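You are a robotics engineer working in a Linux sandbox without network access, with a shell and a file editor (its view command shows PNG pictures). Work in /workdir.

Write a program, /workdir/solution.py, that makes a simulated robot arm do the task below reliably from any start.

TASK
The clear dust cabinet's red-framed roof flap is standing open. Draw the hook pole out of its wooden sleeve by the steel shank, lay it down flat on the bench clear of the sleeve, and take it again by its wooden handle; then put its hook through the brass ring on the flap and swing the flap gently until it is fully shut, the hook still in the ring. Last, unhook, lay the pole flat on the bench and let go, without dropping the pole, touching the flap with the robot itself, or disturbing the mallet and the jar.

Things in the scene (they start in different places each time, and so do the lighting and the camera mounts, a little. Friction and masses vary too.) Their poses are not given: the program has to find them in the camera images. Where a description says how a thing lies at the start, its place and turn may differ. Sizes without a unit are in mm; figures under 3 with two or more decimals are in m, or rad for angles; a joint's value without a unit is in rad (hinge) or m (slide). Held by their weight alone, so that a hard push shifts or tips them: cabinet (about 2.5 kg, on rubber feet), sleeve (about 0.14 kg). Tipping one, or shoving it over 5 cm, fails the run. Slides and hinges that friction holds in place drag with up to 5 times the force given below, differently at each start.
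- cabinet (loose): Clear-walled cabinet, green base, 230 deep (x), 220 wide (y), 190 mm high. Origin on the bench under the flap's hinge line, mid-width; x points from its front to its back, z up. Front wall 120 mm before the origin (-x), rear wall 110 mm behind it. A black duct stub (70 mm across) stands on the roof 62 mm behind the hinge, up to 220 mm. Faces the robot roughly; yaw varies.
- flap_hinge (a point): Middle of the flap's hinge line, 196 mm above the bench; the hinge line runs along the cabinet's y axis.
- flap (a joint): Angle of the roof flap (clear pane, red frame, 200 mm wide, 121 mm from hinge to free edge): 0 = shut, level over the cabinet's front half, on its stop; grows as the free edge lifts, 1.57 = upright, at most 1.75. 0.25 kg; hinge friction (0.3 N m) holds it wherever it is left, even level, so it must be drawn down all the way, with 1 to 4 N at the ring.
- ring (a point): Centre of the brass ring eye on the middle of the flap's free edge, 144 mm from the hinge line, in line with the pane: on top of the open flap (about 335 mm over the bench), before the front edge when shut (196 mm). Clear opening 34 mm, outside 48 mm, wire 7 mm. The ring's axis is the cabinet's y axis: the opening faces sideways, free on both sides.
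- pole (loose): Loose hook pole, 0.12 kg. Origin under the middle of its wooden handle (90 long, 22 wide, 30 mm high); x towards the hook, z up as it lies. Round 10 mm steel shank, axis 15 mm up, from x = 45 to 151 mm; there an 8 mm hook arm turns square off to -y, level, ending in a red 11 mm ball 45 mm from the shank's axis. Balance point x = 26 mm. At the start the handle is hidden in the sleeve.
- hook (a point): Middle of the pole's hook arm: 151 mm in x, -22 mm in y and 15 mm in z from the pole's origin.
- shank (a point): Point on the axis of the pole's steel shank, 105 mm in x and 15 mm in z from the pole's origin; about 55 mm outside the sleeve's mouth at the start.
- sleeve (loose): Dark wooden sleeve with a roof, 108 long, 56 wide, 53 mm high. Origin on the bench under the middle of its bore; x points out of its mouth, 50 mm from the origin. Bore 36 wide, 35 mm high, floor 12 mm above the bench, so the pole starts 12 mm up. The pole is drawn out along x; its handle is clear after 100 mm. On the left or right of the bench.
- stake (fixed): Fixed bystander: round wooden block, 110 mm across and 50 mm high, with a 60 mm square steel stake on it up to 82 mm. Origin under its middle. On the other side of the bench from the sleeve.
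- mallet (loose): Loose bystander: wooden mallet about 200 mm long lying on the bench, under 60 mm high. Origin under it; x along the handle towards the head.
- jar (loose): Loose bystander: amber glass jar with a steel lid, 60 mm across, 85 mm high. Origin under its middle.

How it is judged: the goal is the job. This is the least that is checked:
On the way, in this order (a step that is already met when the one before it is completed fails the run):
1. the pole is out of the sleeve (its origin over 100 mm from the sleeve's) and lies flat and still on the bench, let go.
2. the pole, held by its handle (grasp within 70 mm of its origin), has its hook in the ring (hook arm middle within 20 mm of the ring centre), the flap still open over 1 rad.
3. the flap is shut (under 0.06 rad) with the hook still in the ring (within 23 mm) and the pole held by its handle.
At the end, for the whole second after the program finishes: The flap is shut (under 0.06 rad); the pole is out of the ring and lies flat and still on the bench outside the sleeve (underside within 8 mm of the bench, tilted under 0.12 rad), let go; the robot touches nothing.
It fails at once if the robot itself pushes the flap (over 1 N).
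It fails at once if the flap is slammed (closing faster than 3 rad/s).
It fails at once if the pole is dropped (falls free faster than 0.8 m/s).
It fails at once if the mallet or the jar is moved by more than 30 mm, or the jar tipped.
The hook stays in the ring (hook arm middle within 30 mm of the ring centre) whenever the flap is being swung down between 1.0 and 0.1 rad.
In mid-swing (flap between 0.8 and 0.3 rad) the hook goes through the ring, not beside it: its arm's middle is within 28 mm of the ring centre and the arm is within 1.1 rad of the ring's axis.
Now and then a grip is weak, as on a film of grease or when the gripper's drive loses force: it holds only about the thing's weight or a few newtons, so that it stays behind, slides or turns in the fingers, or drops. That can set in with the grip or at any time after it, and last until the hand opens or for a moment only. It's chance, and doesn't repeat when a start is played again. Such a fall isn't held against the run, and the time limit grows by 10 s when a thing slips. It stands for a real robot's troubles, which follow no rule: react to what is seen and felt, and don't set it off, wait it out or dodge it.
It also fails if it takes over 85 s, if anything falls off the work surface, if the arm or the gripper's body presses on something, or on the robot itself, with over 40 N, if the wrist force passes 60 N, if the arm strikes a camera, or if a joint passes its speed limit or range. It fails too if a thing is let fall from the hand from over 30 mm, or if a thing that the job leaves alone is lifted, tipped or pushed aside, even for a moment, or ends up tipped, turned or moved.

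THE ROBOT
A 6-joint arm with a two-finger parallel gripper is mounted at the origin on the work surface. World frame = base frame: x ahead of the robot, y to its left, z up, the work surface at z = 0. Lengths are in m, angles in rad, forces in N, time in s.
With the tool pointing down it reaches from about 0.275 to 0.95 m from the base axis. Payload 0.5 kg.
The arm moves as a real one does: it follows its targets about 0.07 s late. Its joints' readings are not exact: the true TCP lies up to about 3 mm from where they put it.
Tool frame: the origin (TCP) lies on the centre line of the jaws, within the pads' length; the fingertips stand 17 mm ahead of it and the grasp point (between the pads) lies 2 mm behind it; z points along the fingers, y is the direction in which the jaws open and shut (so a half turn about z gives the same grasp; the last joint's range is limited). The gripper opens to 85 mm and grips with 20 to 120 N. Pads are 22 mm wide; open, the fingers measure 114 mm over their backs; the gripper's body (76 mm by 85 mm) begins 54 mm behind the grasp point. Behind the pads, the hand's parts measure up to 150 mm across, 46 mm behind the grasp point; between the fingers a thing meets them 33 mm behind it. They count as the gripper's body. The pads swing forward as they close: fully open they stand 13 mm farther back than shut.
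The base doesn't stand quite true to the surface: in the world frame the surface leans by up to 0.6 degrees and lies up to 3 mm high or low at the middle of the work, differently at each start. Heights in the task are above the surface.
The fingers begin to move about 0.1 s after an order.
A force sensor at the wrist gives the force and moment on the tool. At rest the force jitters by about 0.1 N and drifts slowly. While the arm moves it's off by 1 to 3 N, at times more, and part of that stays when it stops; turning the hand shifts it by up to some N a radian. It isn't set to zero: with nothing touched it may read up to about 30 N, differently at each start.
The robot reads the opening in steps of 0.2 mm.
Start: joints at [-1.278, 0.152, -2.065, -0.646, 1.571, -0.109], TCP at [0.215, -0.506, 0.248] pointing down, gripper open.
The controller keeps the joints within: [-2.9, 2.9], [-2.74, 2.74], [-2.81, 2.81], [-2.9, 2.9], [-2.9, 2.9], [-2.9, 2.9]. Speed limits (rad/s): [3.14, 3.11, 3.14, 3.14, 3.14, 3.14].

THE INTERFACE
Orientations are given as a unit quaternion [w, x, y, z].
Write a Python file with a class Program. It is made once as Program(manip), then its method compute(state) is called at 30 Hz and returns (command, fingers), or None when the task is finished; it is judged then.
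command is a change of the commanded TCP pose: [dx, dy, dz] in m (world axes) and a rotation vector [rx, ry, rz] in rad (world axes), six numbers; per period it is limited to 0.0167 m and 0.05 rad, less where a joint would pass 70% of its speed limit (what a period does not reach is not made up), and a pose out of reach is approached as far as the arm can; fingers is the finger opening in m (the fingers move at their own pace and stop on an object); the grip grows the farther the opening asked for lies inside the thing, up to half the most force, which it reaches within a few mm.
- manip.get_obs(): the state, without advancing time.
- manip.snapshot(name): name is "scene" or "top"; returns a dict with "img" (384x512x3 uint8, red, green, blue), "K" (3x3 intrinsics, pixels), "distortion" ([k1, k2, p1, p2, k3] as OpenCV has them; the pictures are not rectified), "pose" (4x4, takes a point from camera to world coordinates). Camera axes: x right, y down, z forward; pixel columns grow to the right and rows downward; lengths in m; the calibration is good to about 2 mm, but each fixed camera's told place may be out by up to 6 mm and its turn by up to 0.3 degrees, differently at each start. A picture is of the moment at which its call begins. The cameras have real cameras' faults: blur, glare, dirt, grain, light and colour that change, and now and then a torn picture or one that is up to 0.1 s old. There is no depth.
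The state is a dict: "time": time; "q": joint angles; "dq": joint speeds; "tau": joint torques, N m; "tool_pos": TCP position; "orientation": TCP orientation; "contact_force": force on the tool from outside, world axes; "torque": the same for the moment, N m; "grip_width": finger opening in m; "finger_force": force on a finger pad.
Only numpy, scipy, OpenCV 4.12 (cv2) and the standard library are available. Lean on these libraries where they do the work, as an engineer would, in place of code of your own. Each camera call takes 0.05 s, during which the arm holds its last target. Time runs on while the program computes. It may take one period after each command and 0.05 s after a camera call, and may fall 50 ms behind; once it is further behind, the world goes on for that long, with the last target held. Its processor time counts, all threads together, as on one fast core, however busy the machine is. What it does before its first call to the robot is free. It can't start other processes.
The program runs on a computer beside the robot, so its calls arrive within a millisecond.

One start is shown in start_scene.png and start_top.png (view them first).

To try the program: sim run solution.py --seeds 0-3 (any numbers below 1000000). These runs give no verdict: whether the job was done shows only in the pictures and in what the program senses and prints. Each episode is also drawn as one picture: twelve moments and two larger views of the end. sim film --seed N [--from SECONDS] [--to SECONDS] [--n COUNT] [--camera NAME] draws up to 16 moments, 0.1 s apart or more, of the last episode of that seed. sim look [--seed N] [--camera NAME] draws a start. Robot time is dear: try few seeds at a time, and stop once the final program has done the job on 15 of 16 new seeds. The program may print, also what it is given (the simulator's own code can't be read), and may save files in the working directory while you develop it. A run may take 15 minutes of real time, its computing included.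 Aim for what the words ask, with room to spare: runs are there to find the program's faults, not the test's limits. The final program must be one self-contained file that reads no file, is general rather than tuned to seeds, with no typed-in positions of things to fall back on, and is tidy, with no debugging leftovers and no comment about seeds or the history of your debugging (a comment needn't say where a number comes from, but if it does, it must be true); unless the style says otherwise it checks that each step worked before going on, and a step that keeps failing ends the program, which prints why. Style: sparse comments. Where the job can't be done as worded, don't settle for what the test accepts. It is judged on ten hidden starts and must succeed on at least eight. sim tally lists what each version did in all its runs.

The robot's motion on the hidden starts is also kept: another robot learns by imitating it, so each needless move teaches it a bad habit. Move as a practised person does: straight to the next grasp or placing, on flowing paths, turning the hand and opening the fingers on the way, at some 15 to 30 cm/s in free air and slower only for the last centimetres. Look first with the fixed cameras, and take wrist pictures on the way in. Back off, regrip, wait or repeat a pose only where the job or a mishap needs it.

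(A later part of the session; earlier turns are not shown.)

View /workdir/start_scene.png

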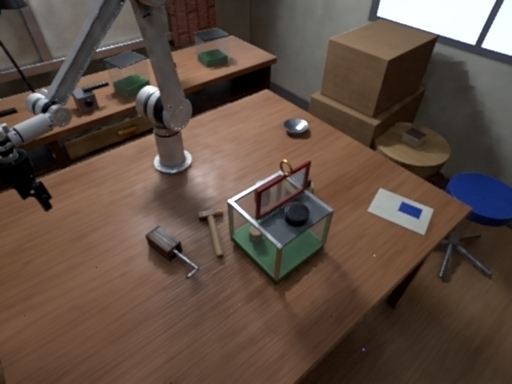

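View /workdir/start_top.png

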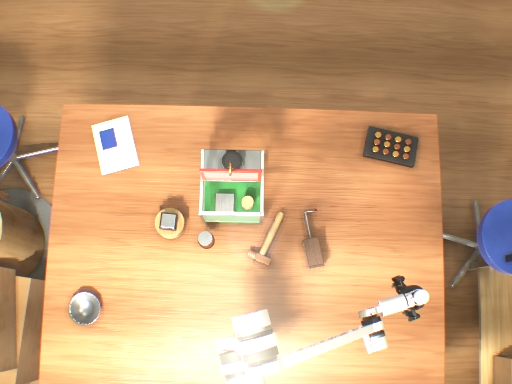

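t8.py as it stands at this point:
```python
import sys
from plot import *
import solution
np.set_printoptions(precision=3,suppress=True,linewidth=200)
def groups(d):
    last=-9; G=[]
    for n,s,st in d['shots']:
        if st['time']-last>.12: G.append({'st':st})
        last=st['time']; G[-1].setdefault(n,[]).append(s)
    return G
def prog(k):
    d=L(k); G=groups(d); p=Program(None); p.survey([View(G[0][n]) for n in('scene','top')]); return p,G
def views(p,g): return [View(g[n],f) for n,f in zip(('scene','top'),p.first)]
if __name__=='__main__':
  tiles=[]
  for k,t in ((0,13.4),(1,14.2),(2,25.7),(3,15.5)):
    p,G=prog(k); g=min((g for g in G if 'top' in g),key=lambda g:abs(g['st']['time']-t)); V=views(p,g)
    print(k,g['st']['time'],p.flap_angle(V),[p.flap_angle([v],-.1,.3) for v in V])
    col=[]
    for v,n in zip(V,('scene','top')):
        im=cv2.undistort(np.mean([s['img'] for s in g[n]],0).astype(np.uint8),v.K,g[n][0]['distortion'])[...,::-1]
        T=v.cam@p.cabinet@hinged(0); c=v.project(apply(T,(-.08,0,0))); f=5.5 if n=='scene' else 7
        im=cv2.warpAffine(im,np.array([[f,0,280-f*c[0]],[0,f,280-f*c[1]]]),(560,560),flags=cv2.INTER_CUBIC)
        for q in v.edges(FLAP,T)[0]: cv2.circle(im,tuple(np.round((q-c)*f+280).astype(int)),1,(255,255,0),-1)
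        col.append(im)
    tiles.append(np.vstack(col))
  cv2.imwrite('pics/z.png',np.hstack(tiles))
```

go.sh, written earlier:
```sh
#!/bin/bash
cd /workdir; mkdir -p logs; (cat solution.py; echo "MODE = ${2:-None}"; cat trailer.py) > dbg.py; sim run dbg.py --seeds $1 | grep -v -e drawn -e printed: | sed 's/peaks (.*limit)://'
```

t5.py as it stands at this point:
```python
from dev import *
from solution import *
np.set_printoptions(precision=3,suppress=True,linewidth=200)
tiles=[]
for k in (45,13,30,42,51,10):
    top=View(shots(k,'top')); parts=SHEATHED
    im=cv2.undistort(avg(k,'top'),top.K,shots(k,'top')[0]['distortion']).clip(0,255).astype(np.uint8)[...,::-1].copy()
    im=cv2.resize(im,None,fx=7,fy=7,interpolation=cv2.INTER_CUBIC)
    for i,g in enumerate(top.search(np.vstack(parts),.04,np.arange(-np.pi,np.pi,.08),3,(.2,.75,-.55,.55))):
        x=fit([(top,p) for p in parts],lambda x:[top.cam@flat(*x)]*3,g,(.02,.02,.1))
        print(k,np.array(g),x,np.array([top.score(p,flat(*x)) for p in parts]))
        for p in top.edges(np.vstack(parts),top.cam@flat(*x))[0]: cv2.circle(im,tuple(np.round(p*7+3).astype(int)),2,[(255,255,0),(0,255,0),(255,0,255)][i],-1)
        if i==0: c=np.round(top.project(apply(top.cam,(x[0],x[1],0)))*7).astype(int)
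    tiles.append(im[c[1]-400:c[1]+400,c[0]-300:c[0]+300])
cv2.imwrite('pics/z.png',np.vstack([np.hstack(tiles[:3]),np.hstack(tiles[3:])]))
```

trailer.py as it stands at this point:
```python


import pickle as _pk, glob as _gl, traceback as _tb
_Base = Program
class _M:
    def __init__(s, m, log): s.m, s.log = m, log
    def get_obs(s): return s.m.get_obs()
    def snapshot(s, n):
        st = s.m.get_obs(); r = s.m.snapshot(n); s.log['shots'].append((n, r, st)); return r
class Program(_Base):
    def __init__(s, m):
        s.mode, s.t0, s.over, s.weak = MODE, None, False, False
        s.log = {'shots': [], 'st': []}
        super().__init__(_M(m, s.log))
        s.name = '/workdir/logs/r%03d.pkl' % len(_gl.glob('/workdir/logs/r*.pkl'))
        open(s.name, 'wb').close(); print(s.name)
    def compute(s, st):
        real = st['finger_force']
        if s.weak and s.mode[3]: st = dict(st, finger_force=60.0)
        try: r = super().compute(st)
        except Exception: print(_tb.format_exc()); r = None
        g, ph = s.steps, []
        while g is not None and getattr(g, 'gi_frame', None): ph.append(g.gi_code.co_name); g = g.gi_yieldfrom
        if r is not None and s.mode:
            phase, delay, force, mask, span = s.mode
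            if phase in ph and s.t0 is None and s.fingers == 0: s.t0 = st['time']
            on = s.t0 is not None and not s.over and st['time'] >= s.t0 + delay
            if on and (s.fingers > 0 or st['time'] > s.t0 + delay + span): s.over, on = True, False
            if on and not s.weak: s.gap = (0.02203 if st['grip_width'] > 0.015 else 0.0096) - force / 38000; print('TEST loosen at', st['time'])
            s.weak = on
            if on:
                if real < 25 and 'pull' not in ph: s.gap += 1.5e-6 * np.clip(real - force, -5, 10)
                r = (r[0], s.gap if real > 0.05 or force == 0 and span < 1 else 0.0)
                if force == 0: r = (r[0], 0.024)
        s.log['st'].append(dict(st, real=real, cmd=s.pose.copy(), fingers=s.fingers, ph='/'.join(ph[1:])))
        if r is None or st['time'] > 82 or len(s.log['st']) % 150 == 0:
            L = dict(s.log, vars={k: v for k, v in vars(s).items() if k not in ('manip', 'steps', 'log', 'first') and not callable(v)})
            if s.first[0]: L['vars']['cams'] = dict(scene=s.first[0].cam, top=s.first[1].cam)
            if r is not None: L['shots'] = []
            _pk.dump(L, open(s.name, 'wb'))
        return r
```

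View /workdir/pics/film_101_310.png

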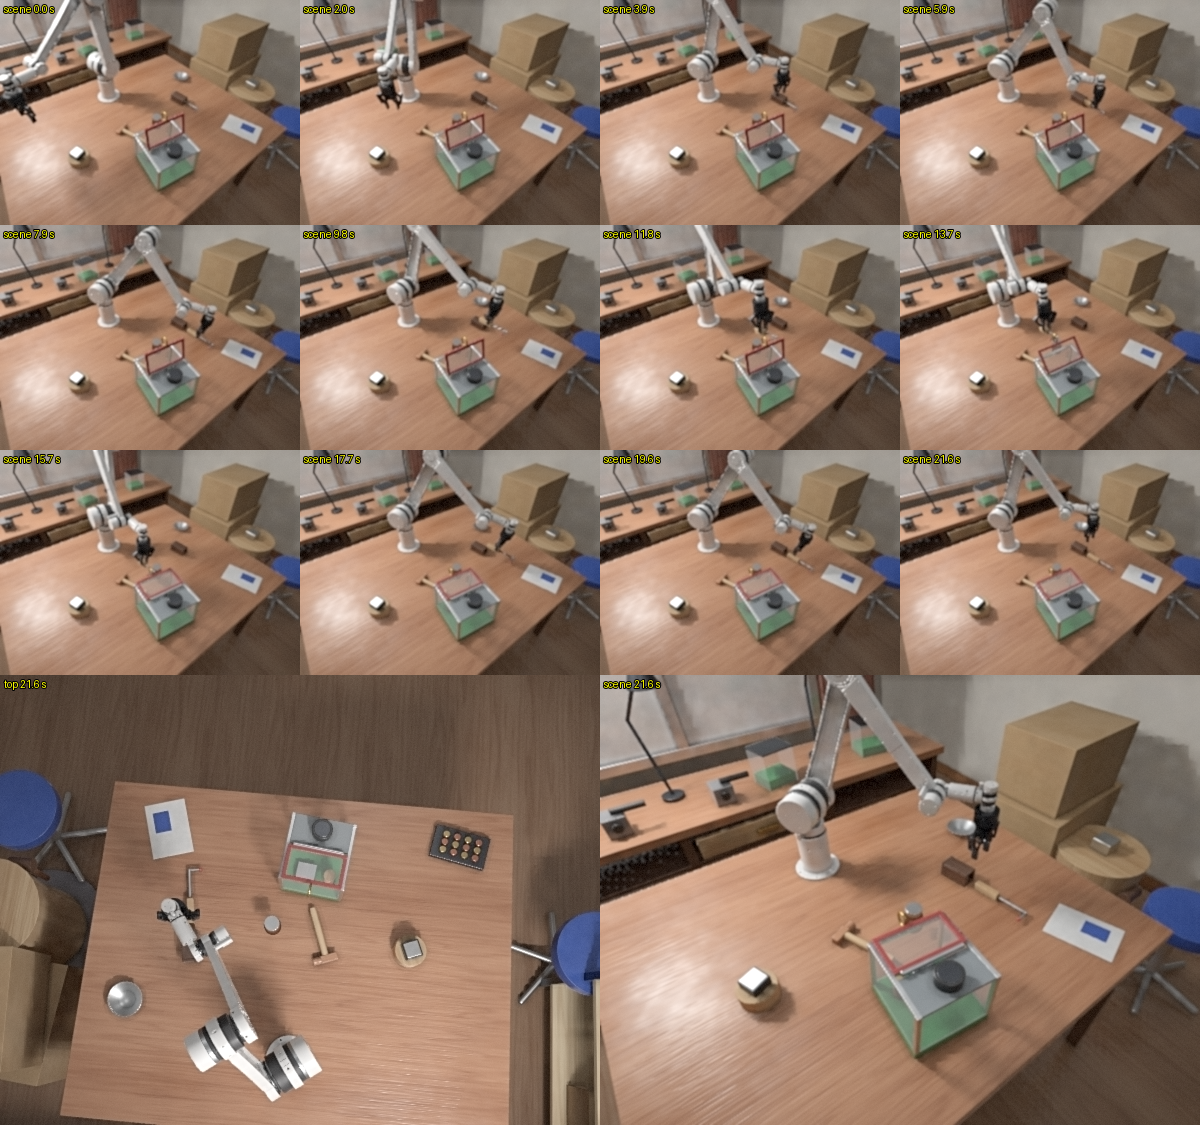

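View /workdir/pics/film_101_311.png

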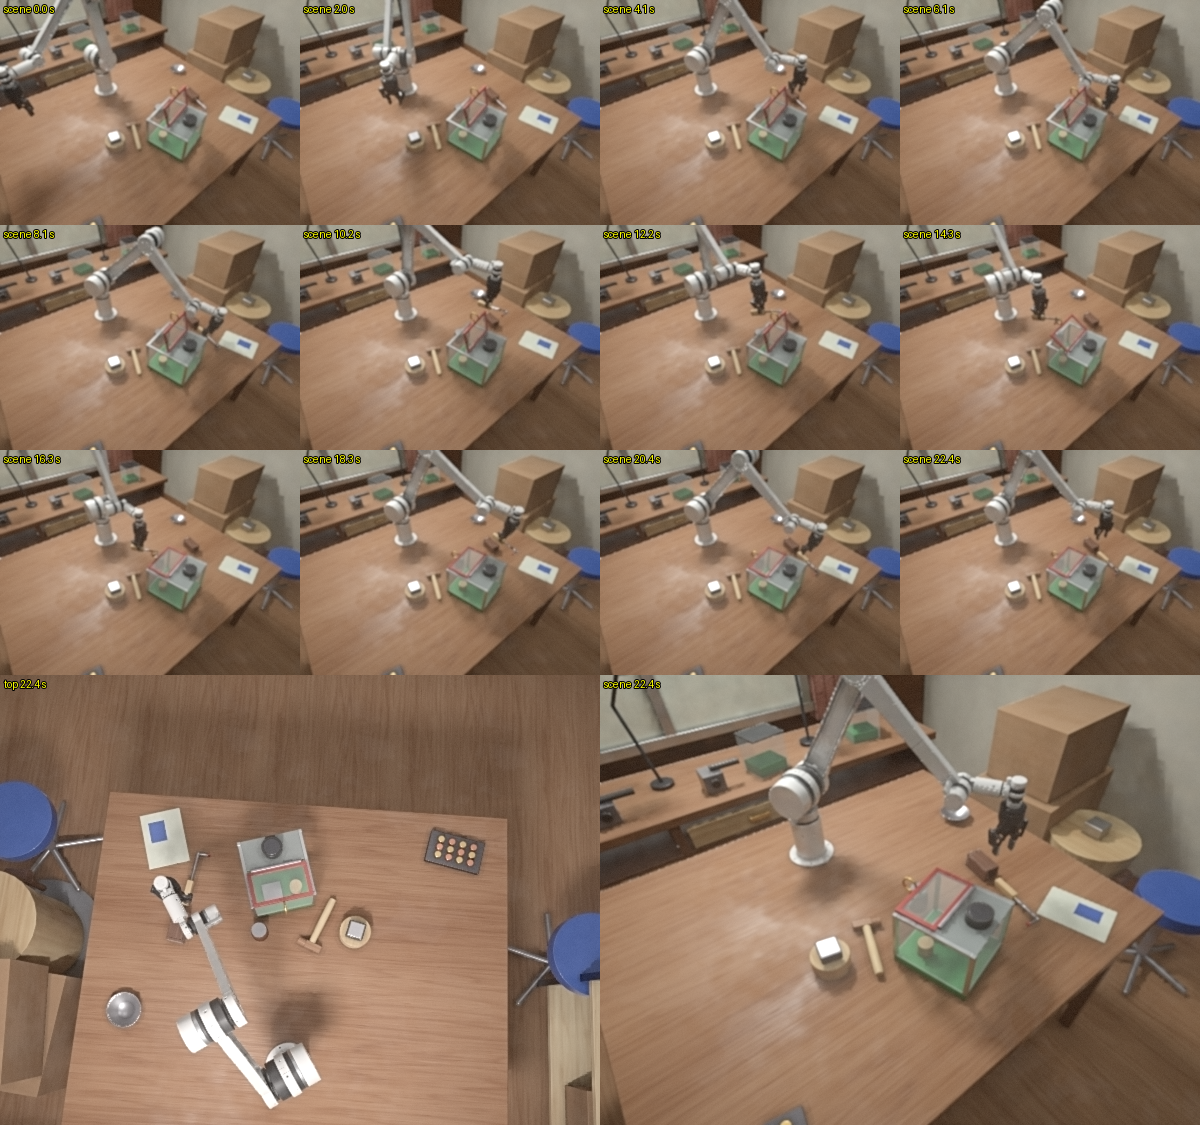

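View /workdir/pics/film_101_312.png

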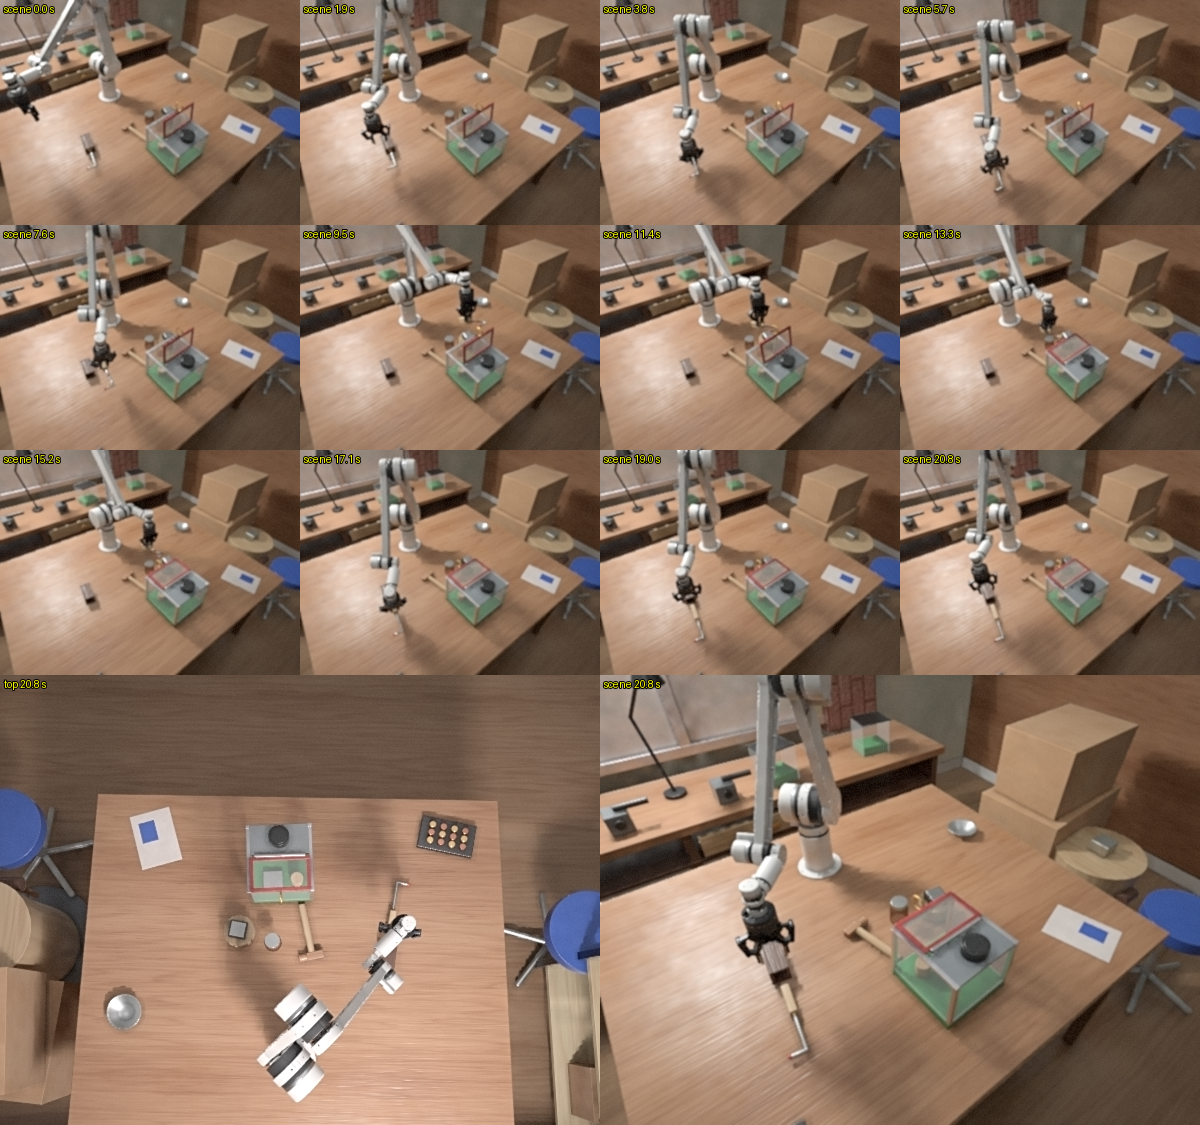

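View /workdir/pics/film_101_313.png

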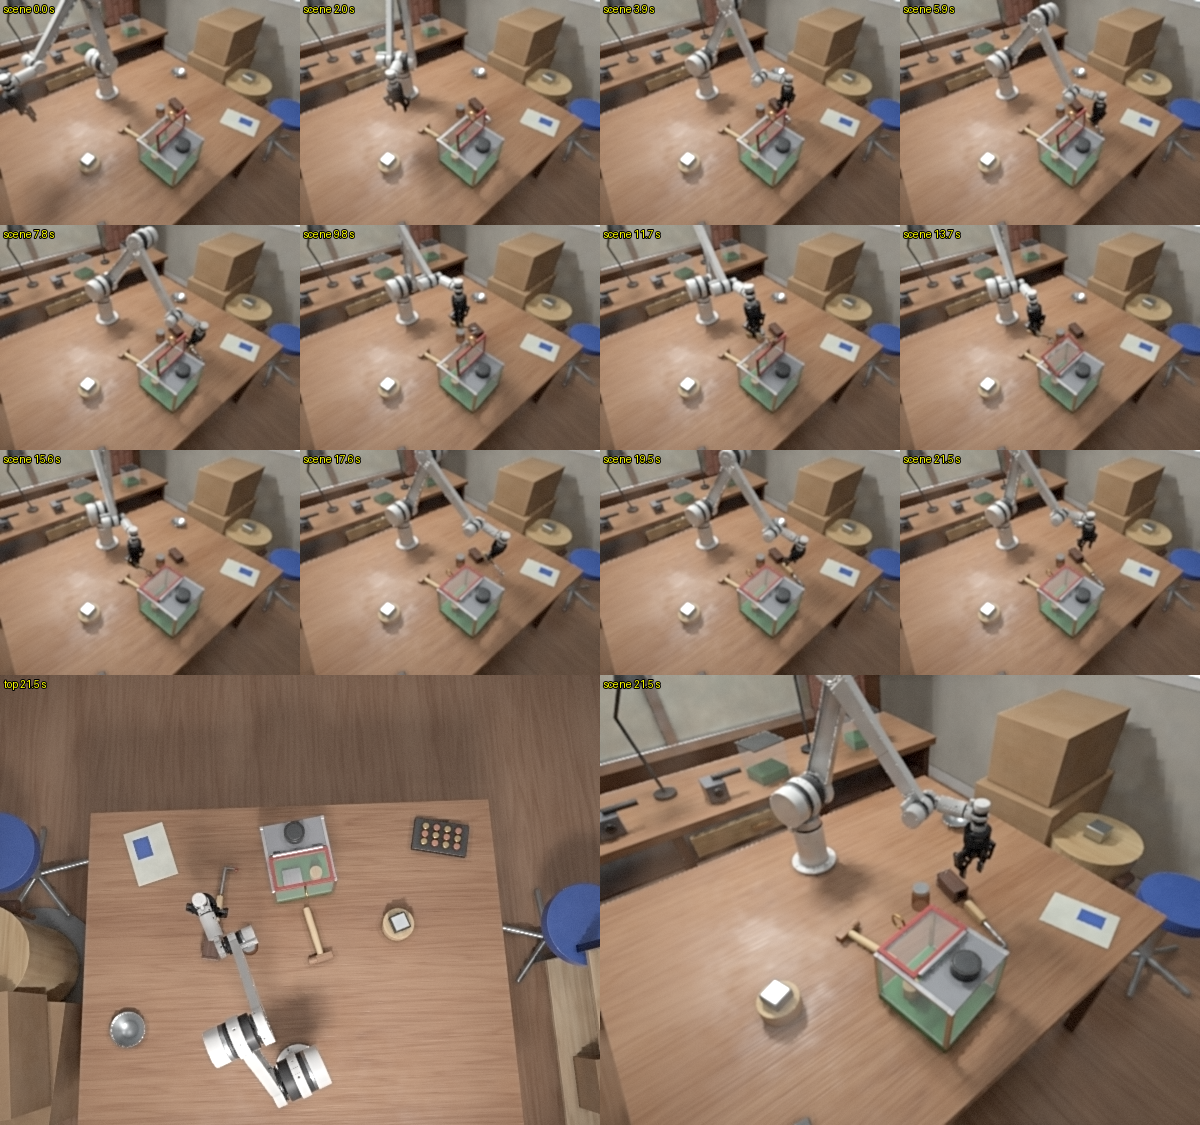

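```bash
cd /workdir && sim run solution.py --seeds 314-319
```

```text
seed 314: ran (21.86 s, 0.46 s of it while the program computed)
  peaks (forces smoothed over 0.04 s; joint_speed as a share of its limit): {'wrist_N': 9.15, 'joint_speed': 0.27}
  printed:
    done: the flap is shut and the pole lies on the bench
seed 315: ran (64.38 s, 1.32 s of it while the program computed)
  peaks (forces smoothed over 0.04 s; joint_speed as a share of its limit): {'wrist_N': 9.11, 'joint_speed': 0.34}
  printed:
    11.6 s: the hook did not pass into the ring
    24.8 s: the hook did not pass into the ring
    37.9 s: the hook did not pass into the ring
    51.0 s: the hook did not pass into the ring
    62.8 s: the pole has slipped in the fingers
    giving up: the steps keep failing
seed 316: ran (22.67 s, 0.57 s of it while the program computed)
  peaks (forces smoothed over 0.04 s; joint_speed as a share of its limit): {'wrist_N': 10.1, 'joint_speed': 0.35}
  printed:
    done: the flap is shut and the pole lies on the bench
seed 317: ran (21.49 s, 0.39 s of it while the program computed)
  peaks (forces smoothed over 0.04 s; joint_speed as a share of its limit): {'wrist_N': 15.48, 'joint_speed': 0.29}
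  printed:
    done: the flap is shut and the pole lies on the bench
seed 318: ran (33.76 s, 0.51 s of it while the program computed)
  peaks (forces smoothed over 0.04 s; joint_speed as a share of its limit): {'wrist_N': 11.52, 'joint_speed': 0.39}
  printed:
    8.7 s: the grip gave way
    14.6 s: the grip gave way
    done: the flap is shut and the pole lies on the bench
seed 319: ran (21.89 s, 0.49 s of it while the program computed)
  peaks (forces smoothed over 0.04 s; joint_speed as a share of its limit): {'wrist_N': 10.2, 'joint_speed': 0.28}
  printed:
    done: the flap is shut and the pole lies on the bench
seed 314 drawn, picture: /workdir/pics/film_107_314.png
seed 315 drawn, picture: /workdir/pics/film_107_315.png
seed 316 drawn, picture: /workdir/pics/film_107_316.png
seed 317 drawn, picture: /workdir/pics/film_107_317.png
seed 318 drawn, picture: /workdir/pics/film_107_318.png
seed 319 drawn, picture: /workdir/pics/film_107_319.png
6 run
```

View /workdir/pics/film_107_315.png

View /workdir/pics/film_107_318.png

```bash
cd /workdir && sim tally | tail -2; sim film --seed 315 --from 10.4 --to 11.9 --n 4 --camera top;  sim film --seed 318 --from 7.5 --to 16 --n 16 --camera scene
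```

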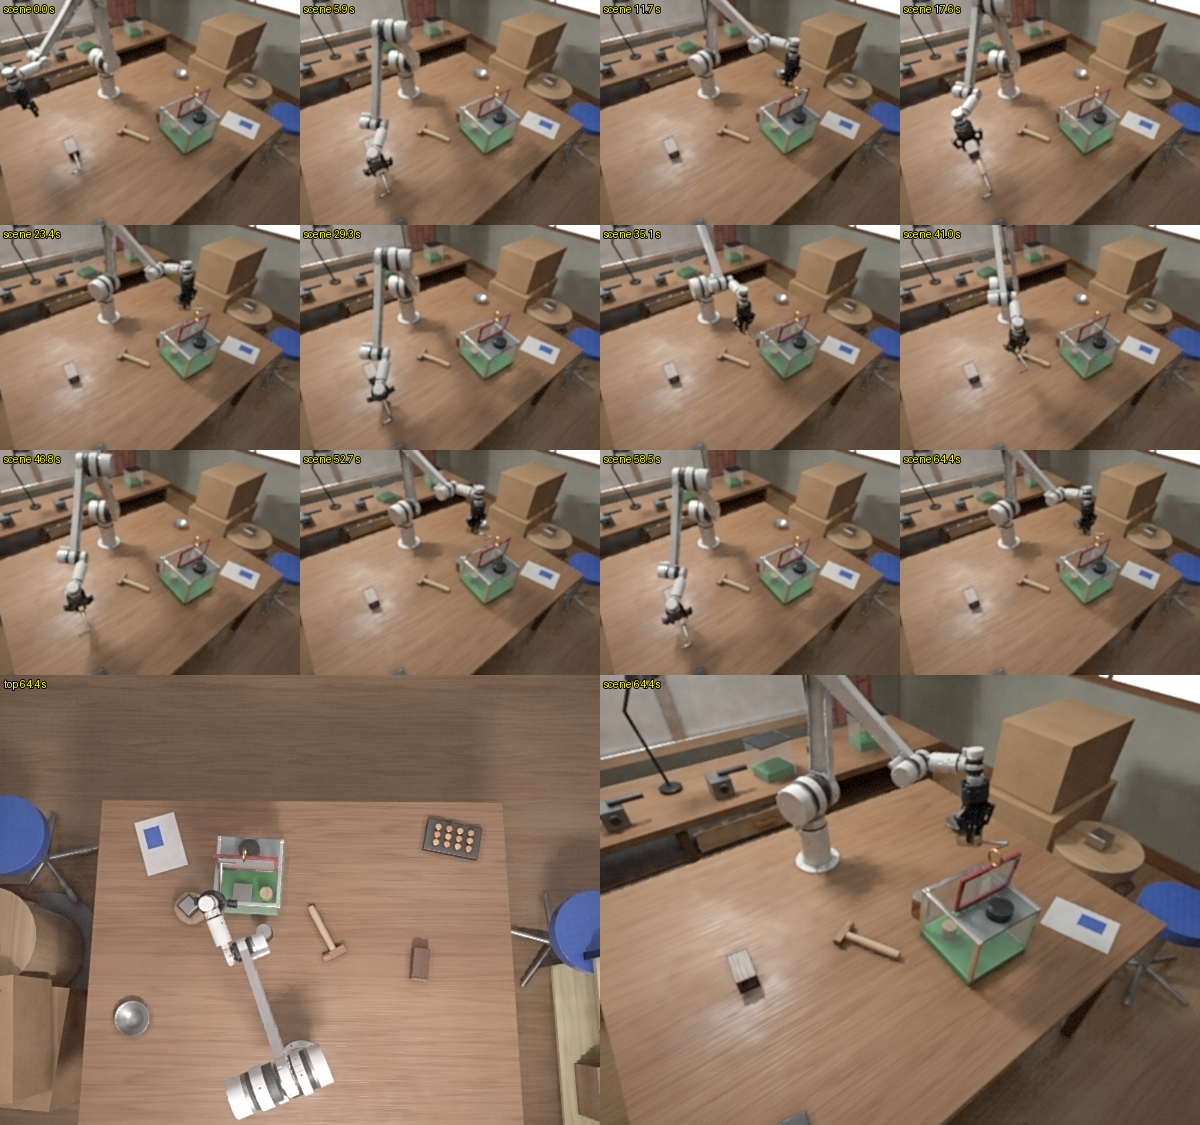

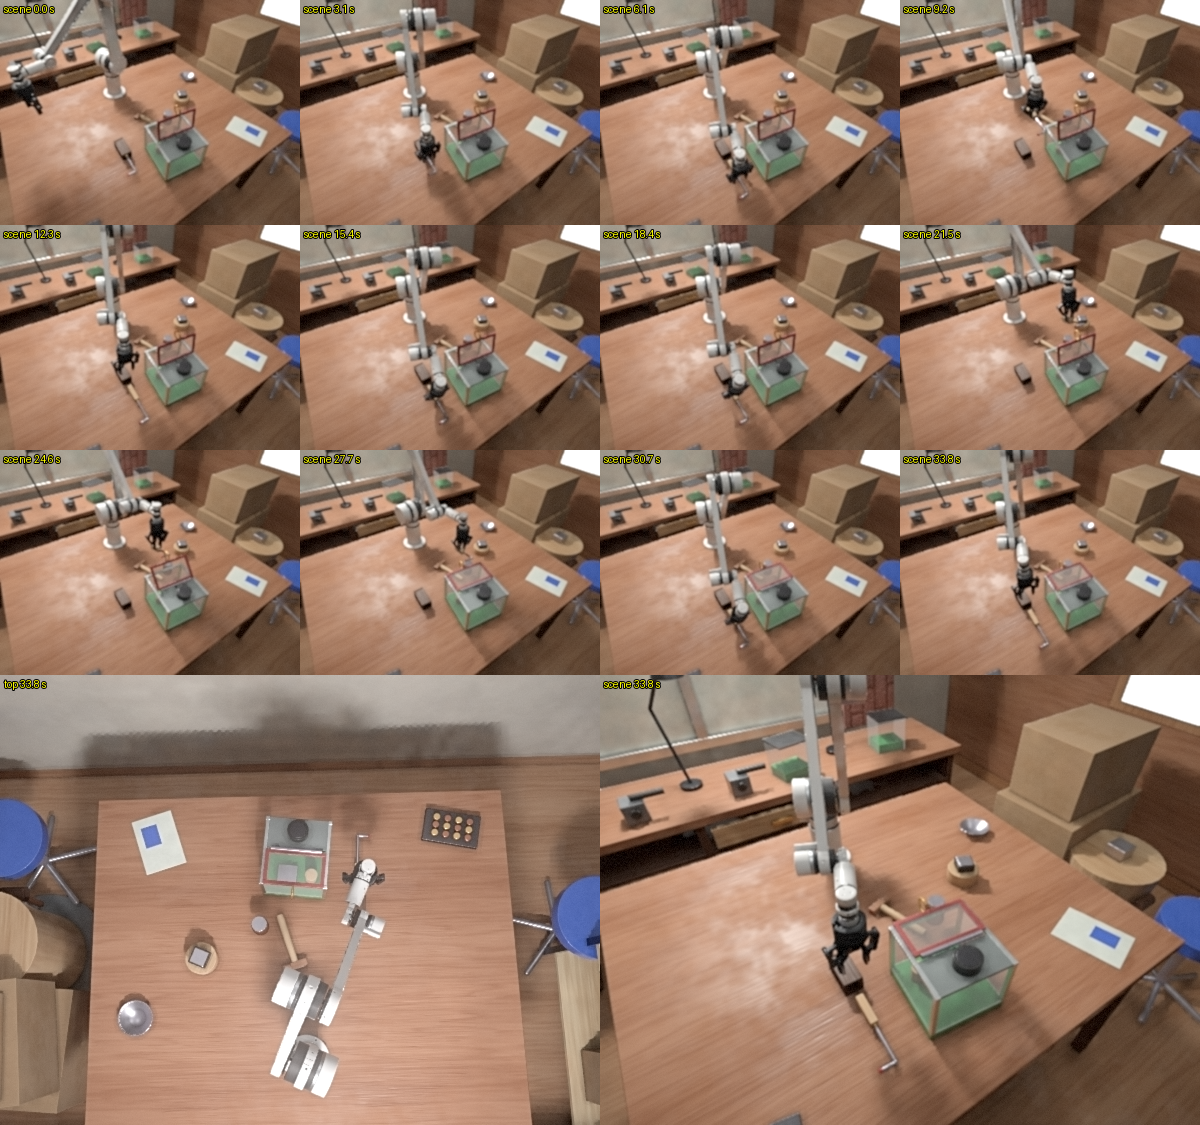

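```text
version 16, dbg.py: 1 runs, on seeds 300; peak wrist force 15 N, highest fall 0 mm, largest shift of a thing to be left alone 0 mm
version 17, solution.py as it stands: 11 runs, on seeds 300,310-319; peak wrist force 16 N, highest fall 2 mm, largest shift of a thing to be left alone 0 mm
picture: /workdir/pics/part_4_315.png
picture: /workdir/pics/part_5_318.png
```

```bash
cd /workdir && sed -i 's/^        g, ph = s.steps, \[\]/        if st["time"] > STOP: r = None\n        g, ph = s.steps, []/' trailer.py && sed -i 's/echo "MODE = ${2:-None}";/echo "MODE = ${2:-None}"; echo "STOP = ${3:-200}";/' go.sh && ./go.sh 315 None 12.5 && export OMP_NUM_THREADS=1 OPENBLAS_NUM_THREADS=1 && python plot.py 34 8 12.5 && cat > t28.py <<'E'
from t8 import *
k=int(sys.argv[1]); p,G=prog(k); print('angle',p.angle,p.cabinet[:3,3])
for v,n in zip(p.first,('scene','top')): E=v.cam@G[0][n][0]['pose']; print(n,E[:3,3]*1000,Rotation.from_matrix(E[:3,:3]).as_rotvec(degrees=True))
g=G[1]; V=views(p,g); p.state=g['st']; p.grip=g0=inv(frame(HANDLE_GRASP,(0,LEAN,0))); p.find_pole_in_hand(V); print(1000*(apply(p.grip,HOOK)-apply(g0,HOOK)))
rowsz=[]
for gg,VV in((G[0],p.first),(g,V)):
  col=[]
  for v,n in zip(VV,('scene','top')):
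    im=cv2.undistort(np.mean([s['img'] for s in gg[n]],0).astype(np.uint8),v.K,gg[n][0]['distortion'])[...,::-1]
    T=v.cam@p.cabinet@hinged(p.angle); c=v.project(apply(v.cam@p.cabinet,(-.05,0.03,.27))); f=6.5
    im=cv2.warpAffine(im,np.array([[f,0,450-f*c[0]],[0,f,400-f*c[1]]]),(900,800),flags=cv2.INTER_CUBIC)
    def dr(m,T,cl):
        for q in v.edges(m,T)[0]: cv2.circle(im,tuple(np.round((q-c)*f+(450,400)).astype(int)),1,cl,-1)
    dr(FLAP,T,(255,255,0)); dr(CABINET,v.cam@p.cabinet,(0,255,255))
    if gg is g: dr(np.vstack(POLE),v.cam@p.hand()@g0,(255,0,0)); dr(np.vstack(POLE),v.cam@p.hand()@p.grip,(0,255,0))
    col.append(im)
  rowsz.append(np.hstack(col))
cv2.imwrite('pics/z.png',np.vstack(rowsz))
E
python t28.py 34
```

View /workdir/pics/z.png

View /workdir/pics/p.png

```text
seed 315: ran (13.82 s, 0.45 s of it while the program computed)
   {'wrist_N': 8.66, 'joint_speed': 0.22}
    /workdir/logs/r034.pkl
    11.5 s: the hook did not pass into the ring
1 run
angle 1.6581408887207099 [ 0.636  0.176 -0.001]
scene [2.886 1.123 2.543] [-0.02   0.095  0.036]
top [ 1.049  1.536 -1.597] [-0.073  0.075  0.03 ]
[-13.594  -6.001   0.225]
```

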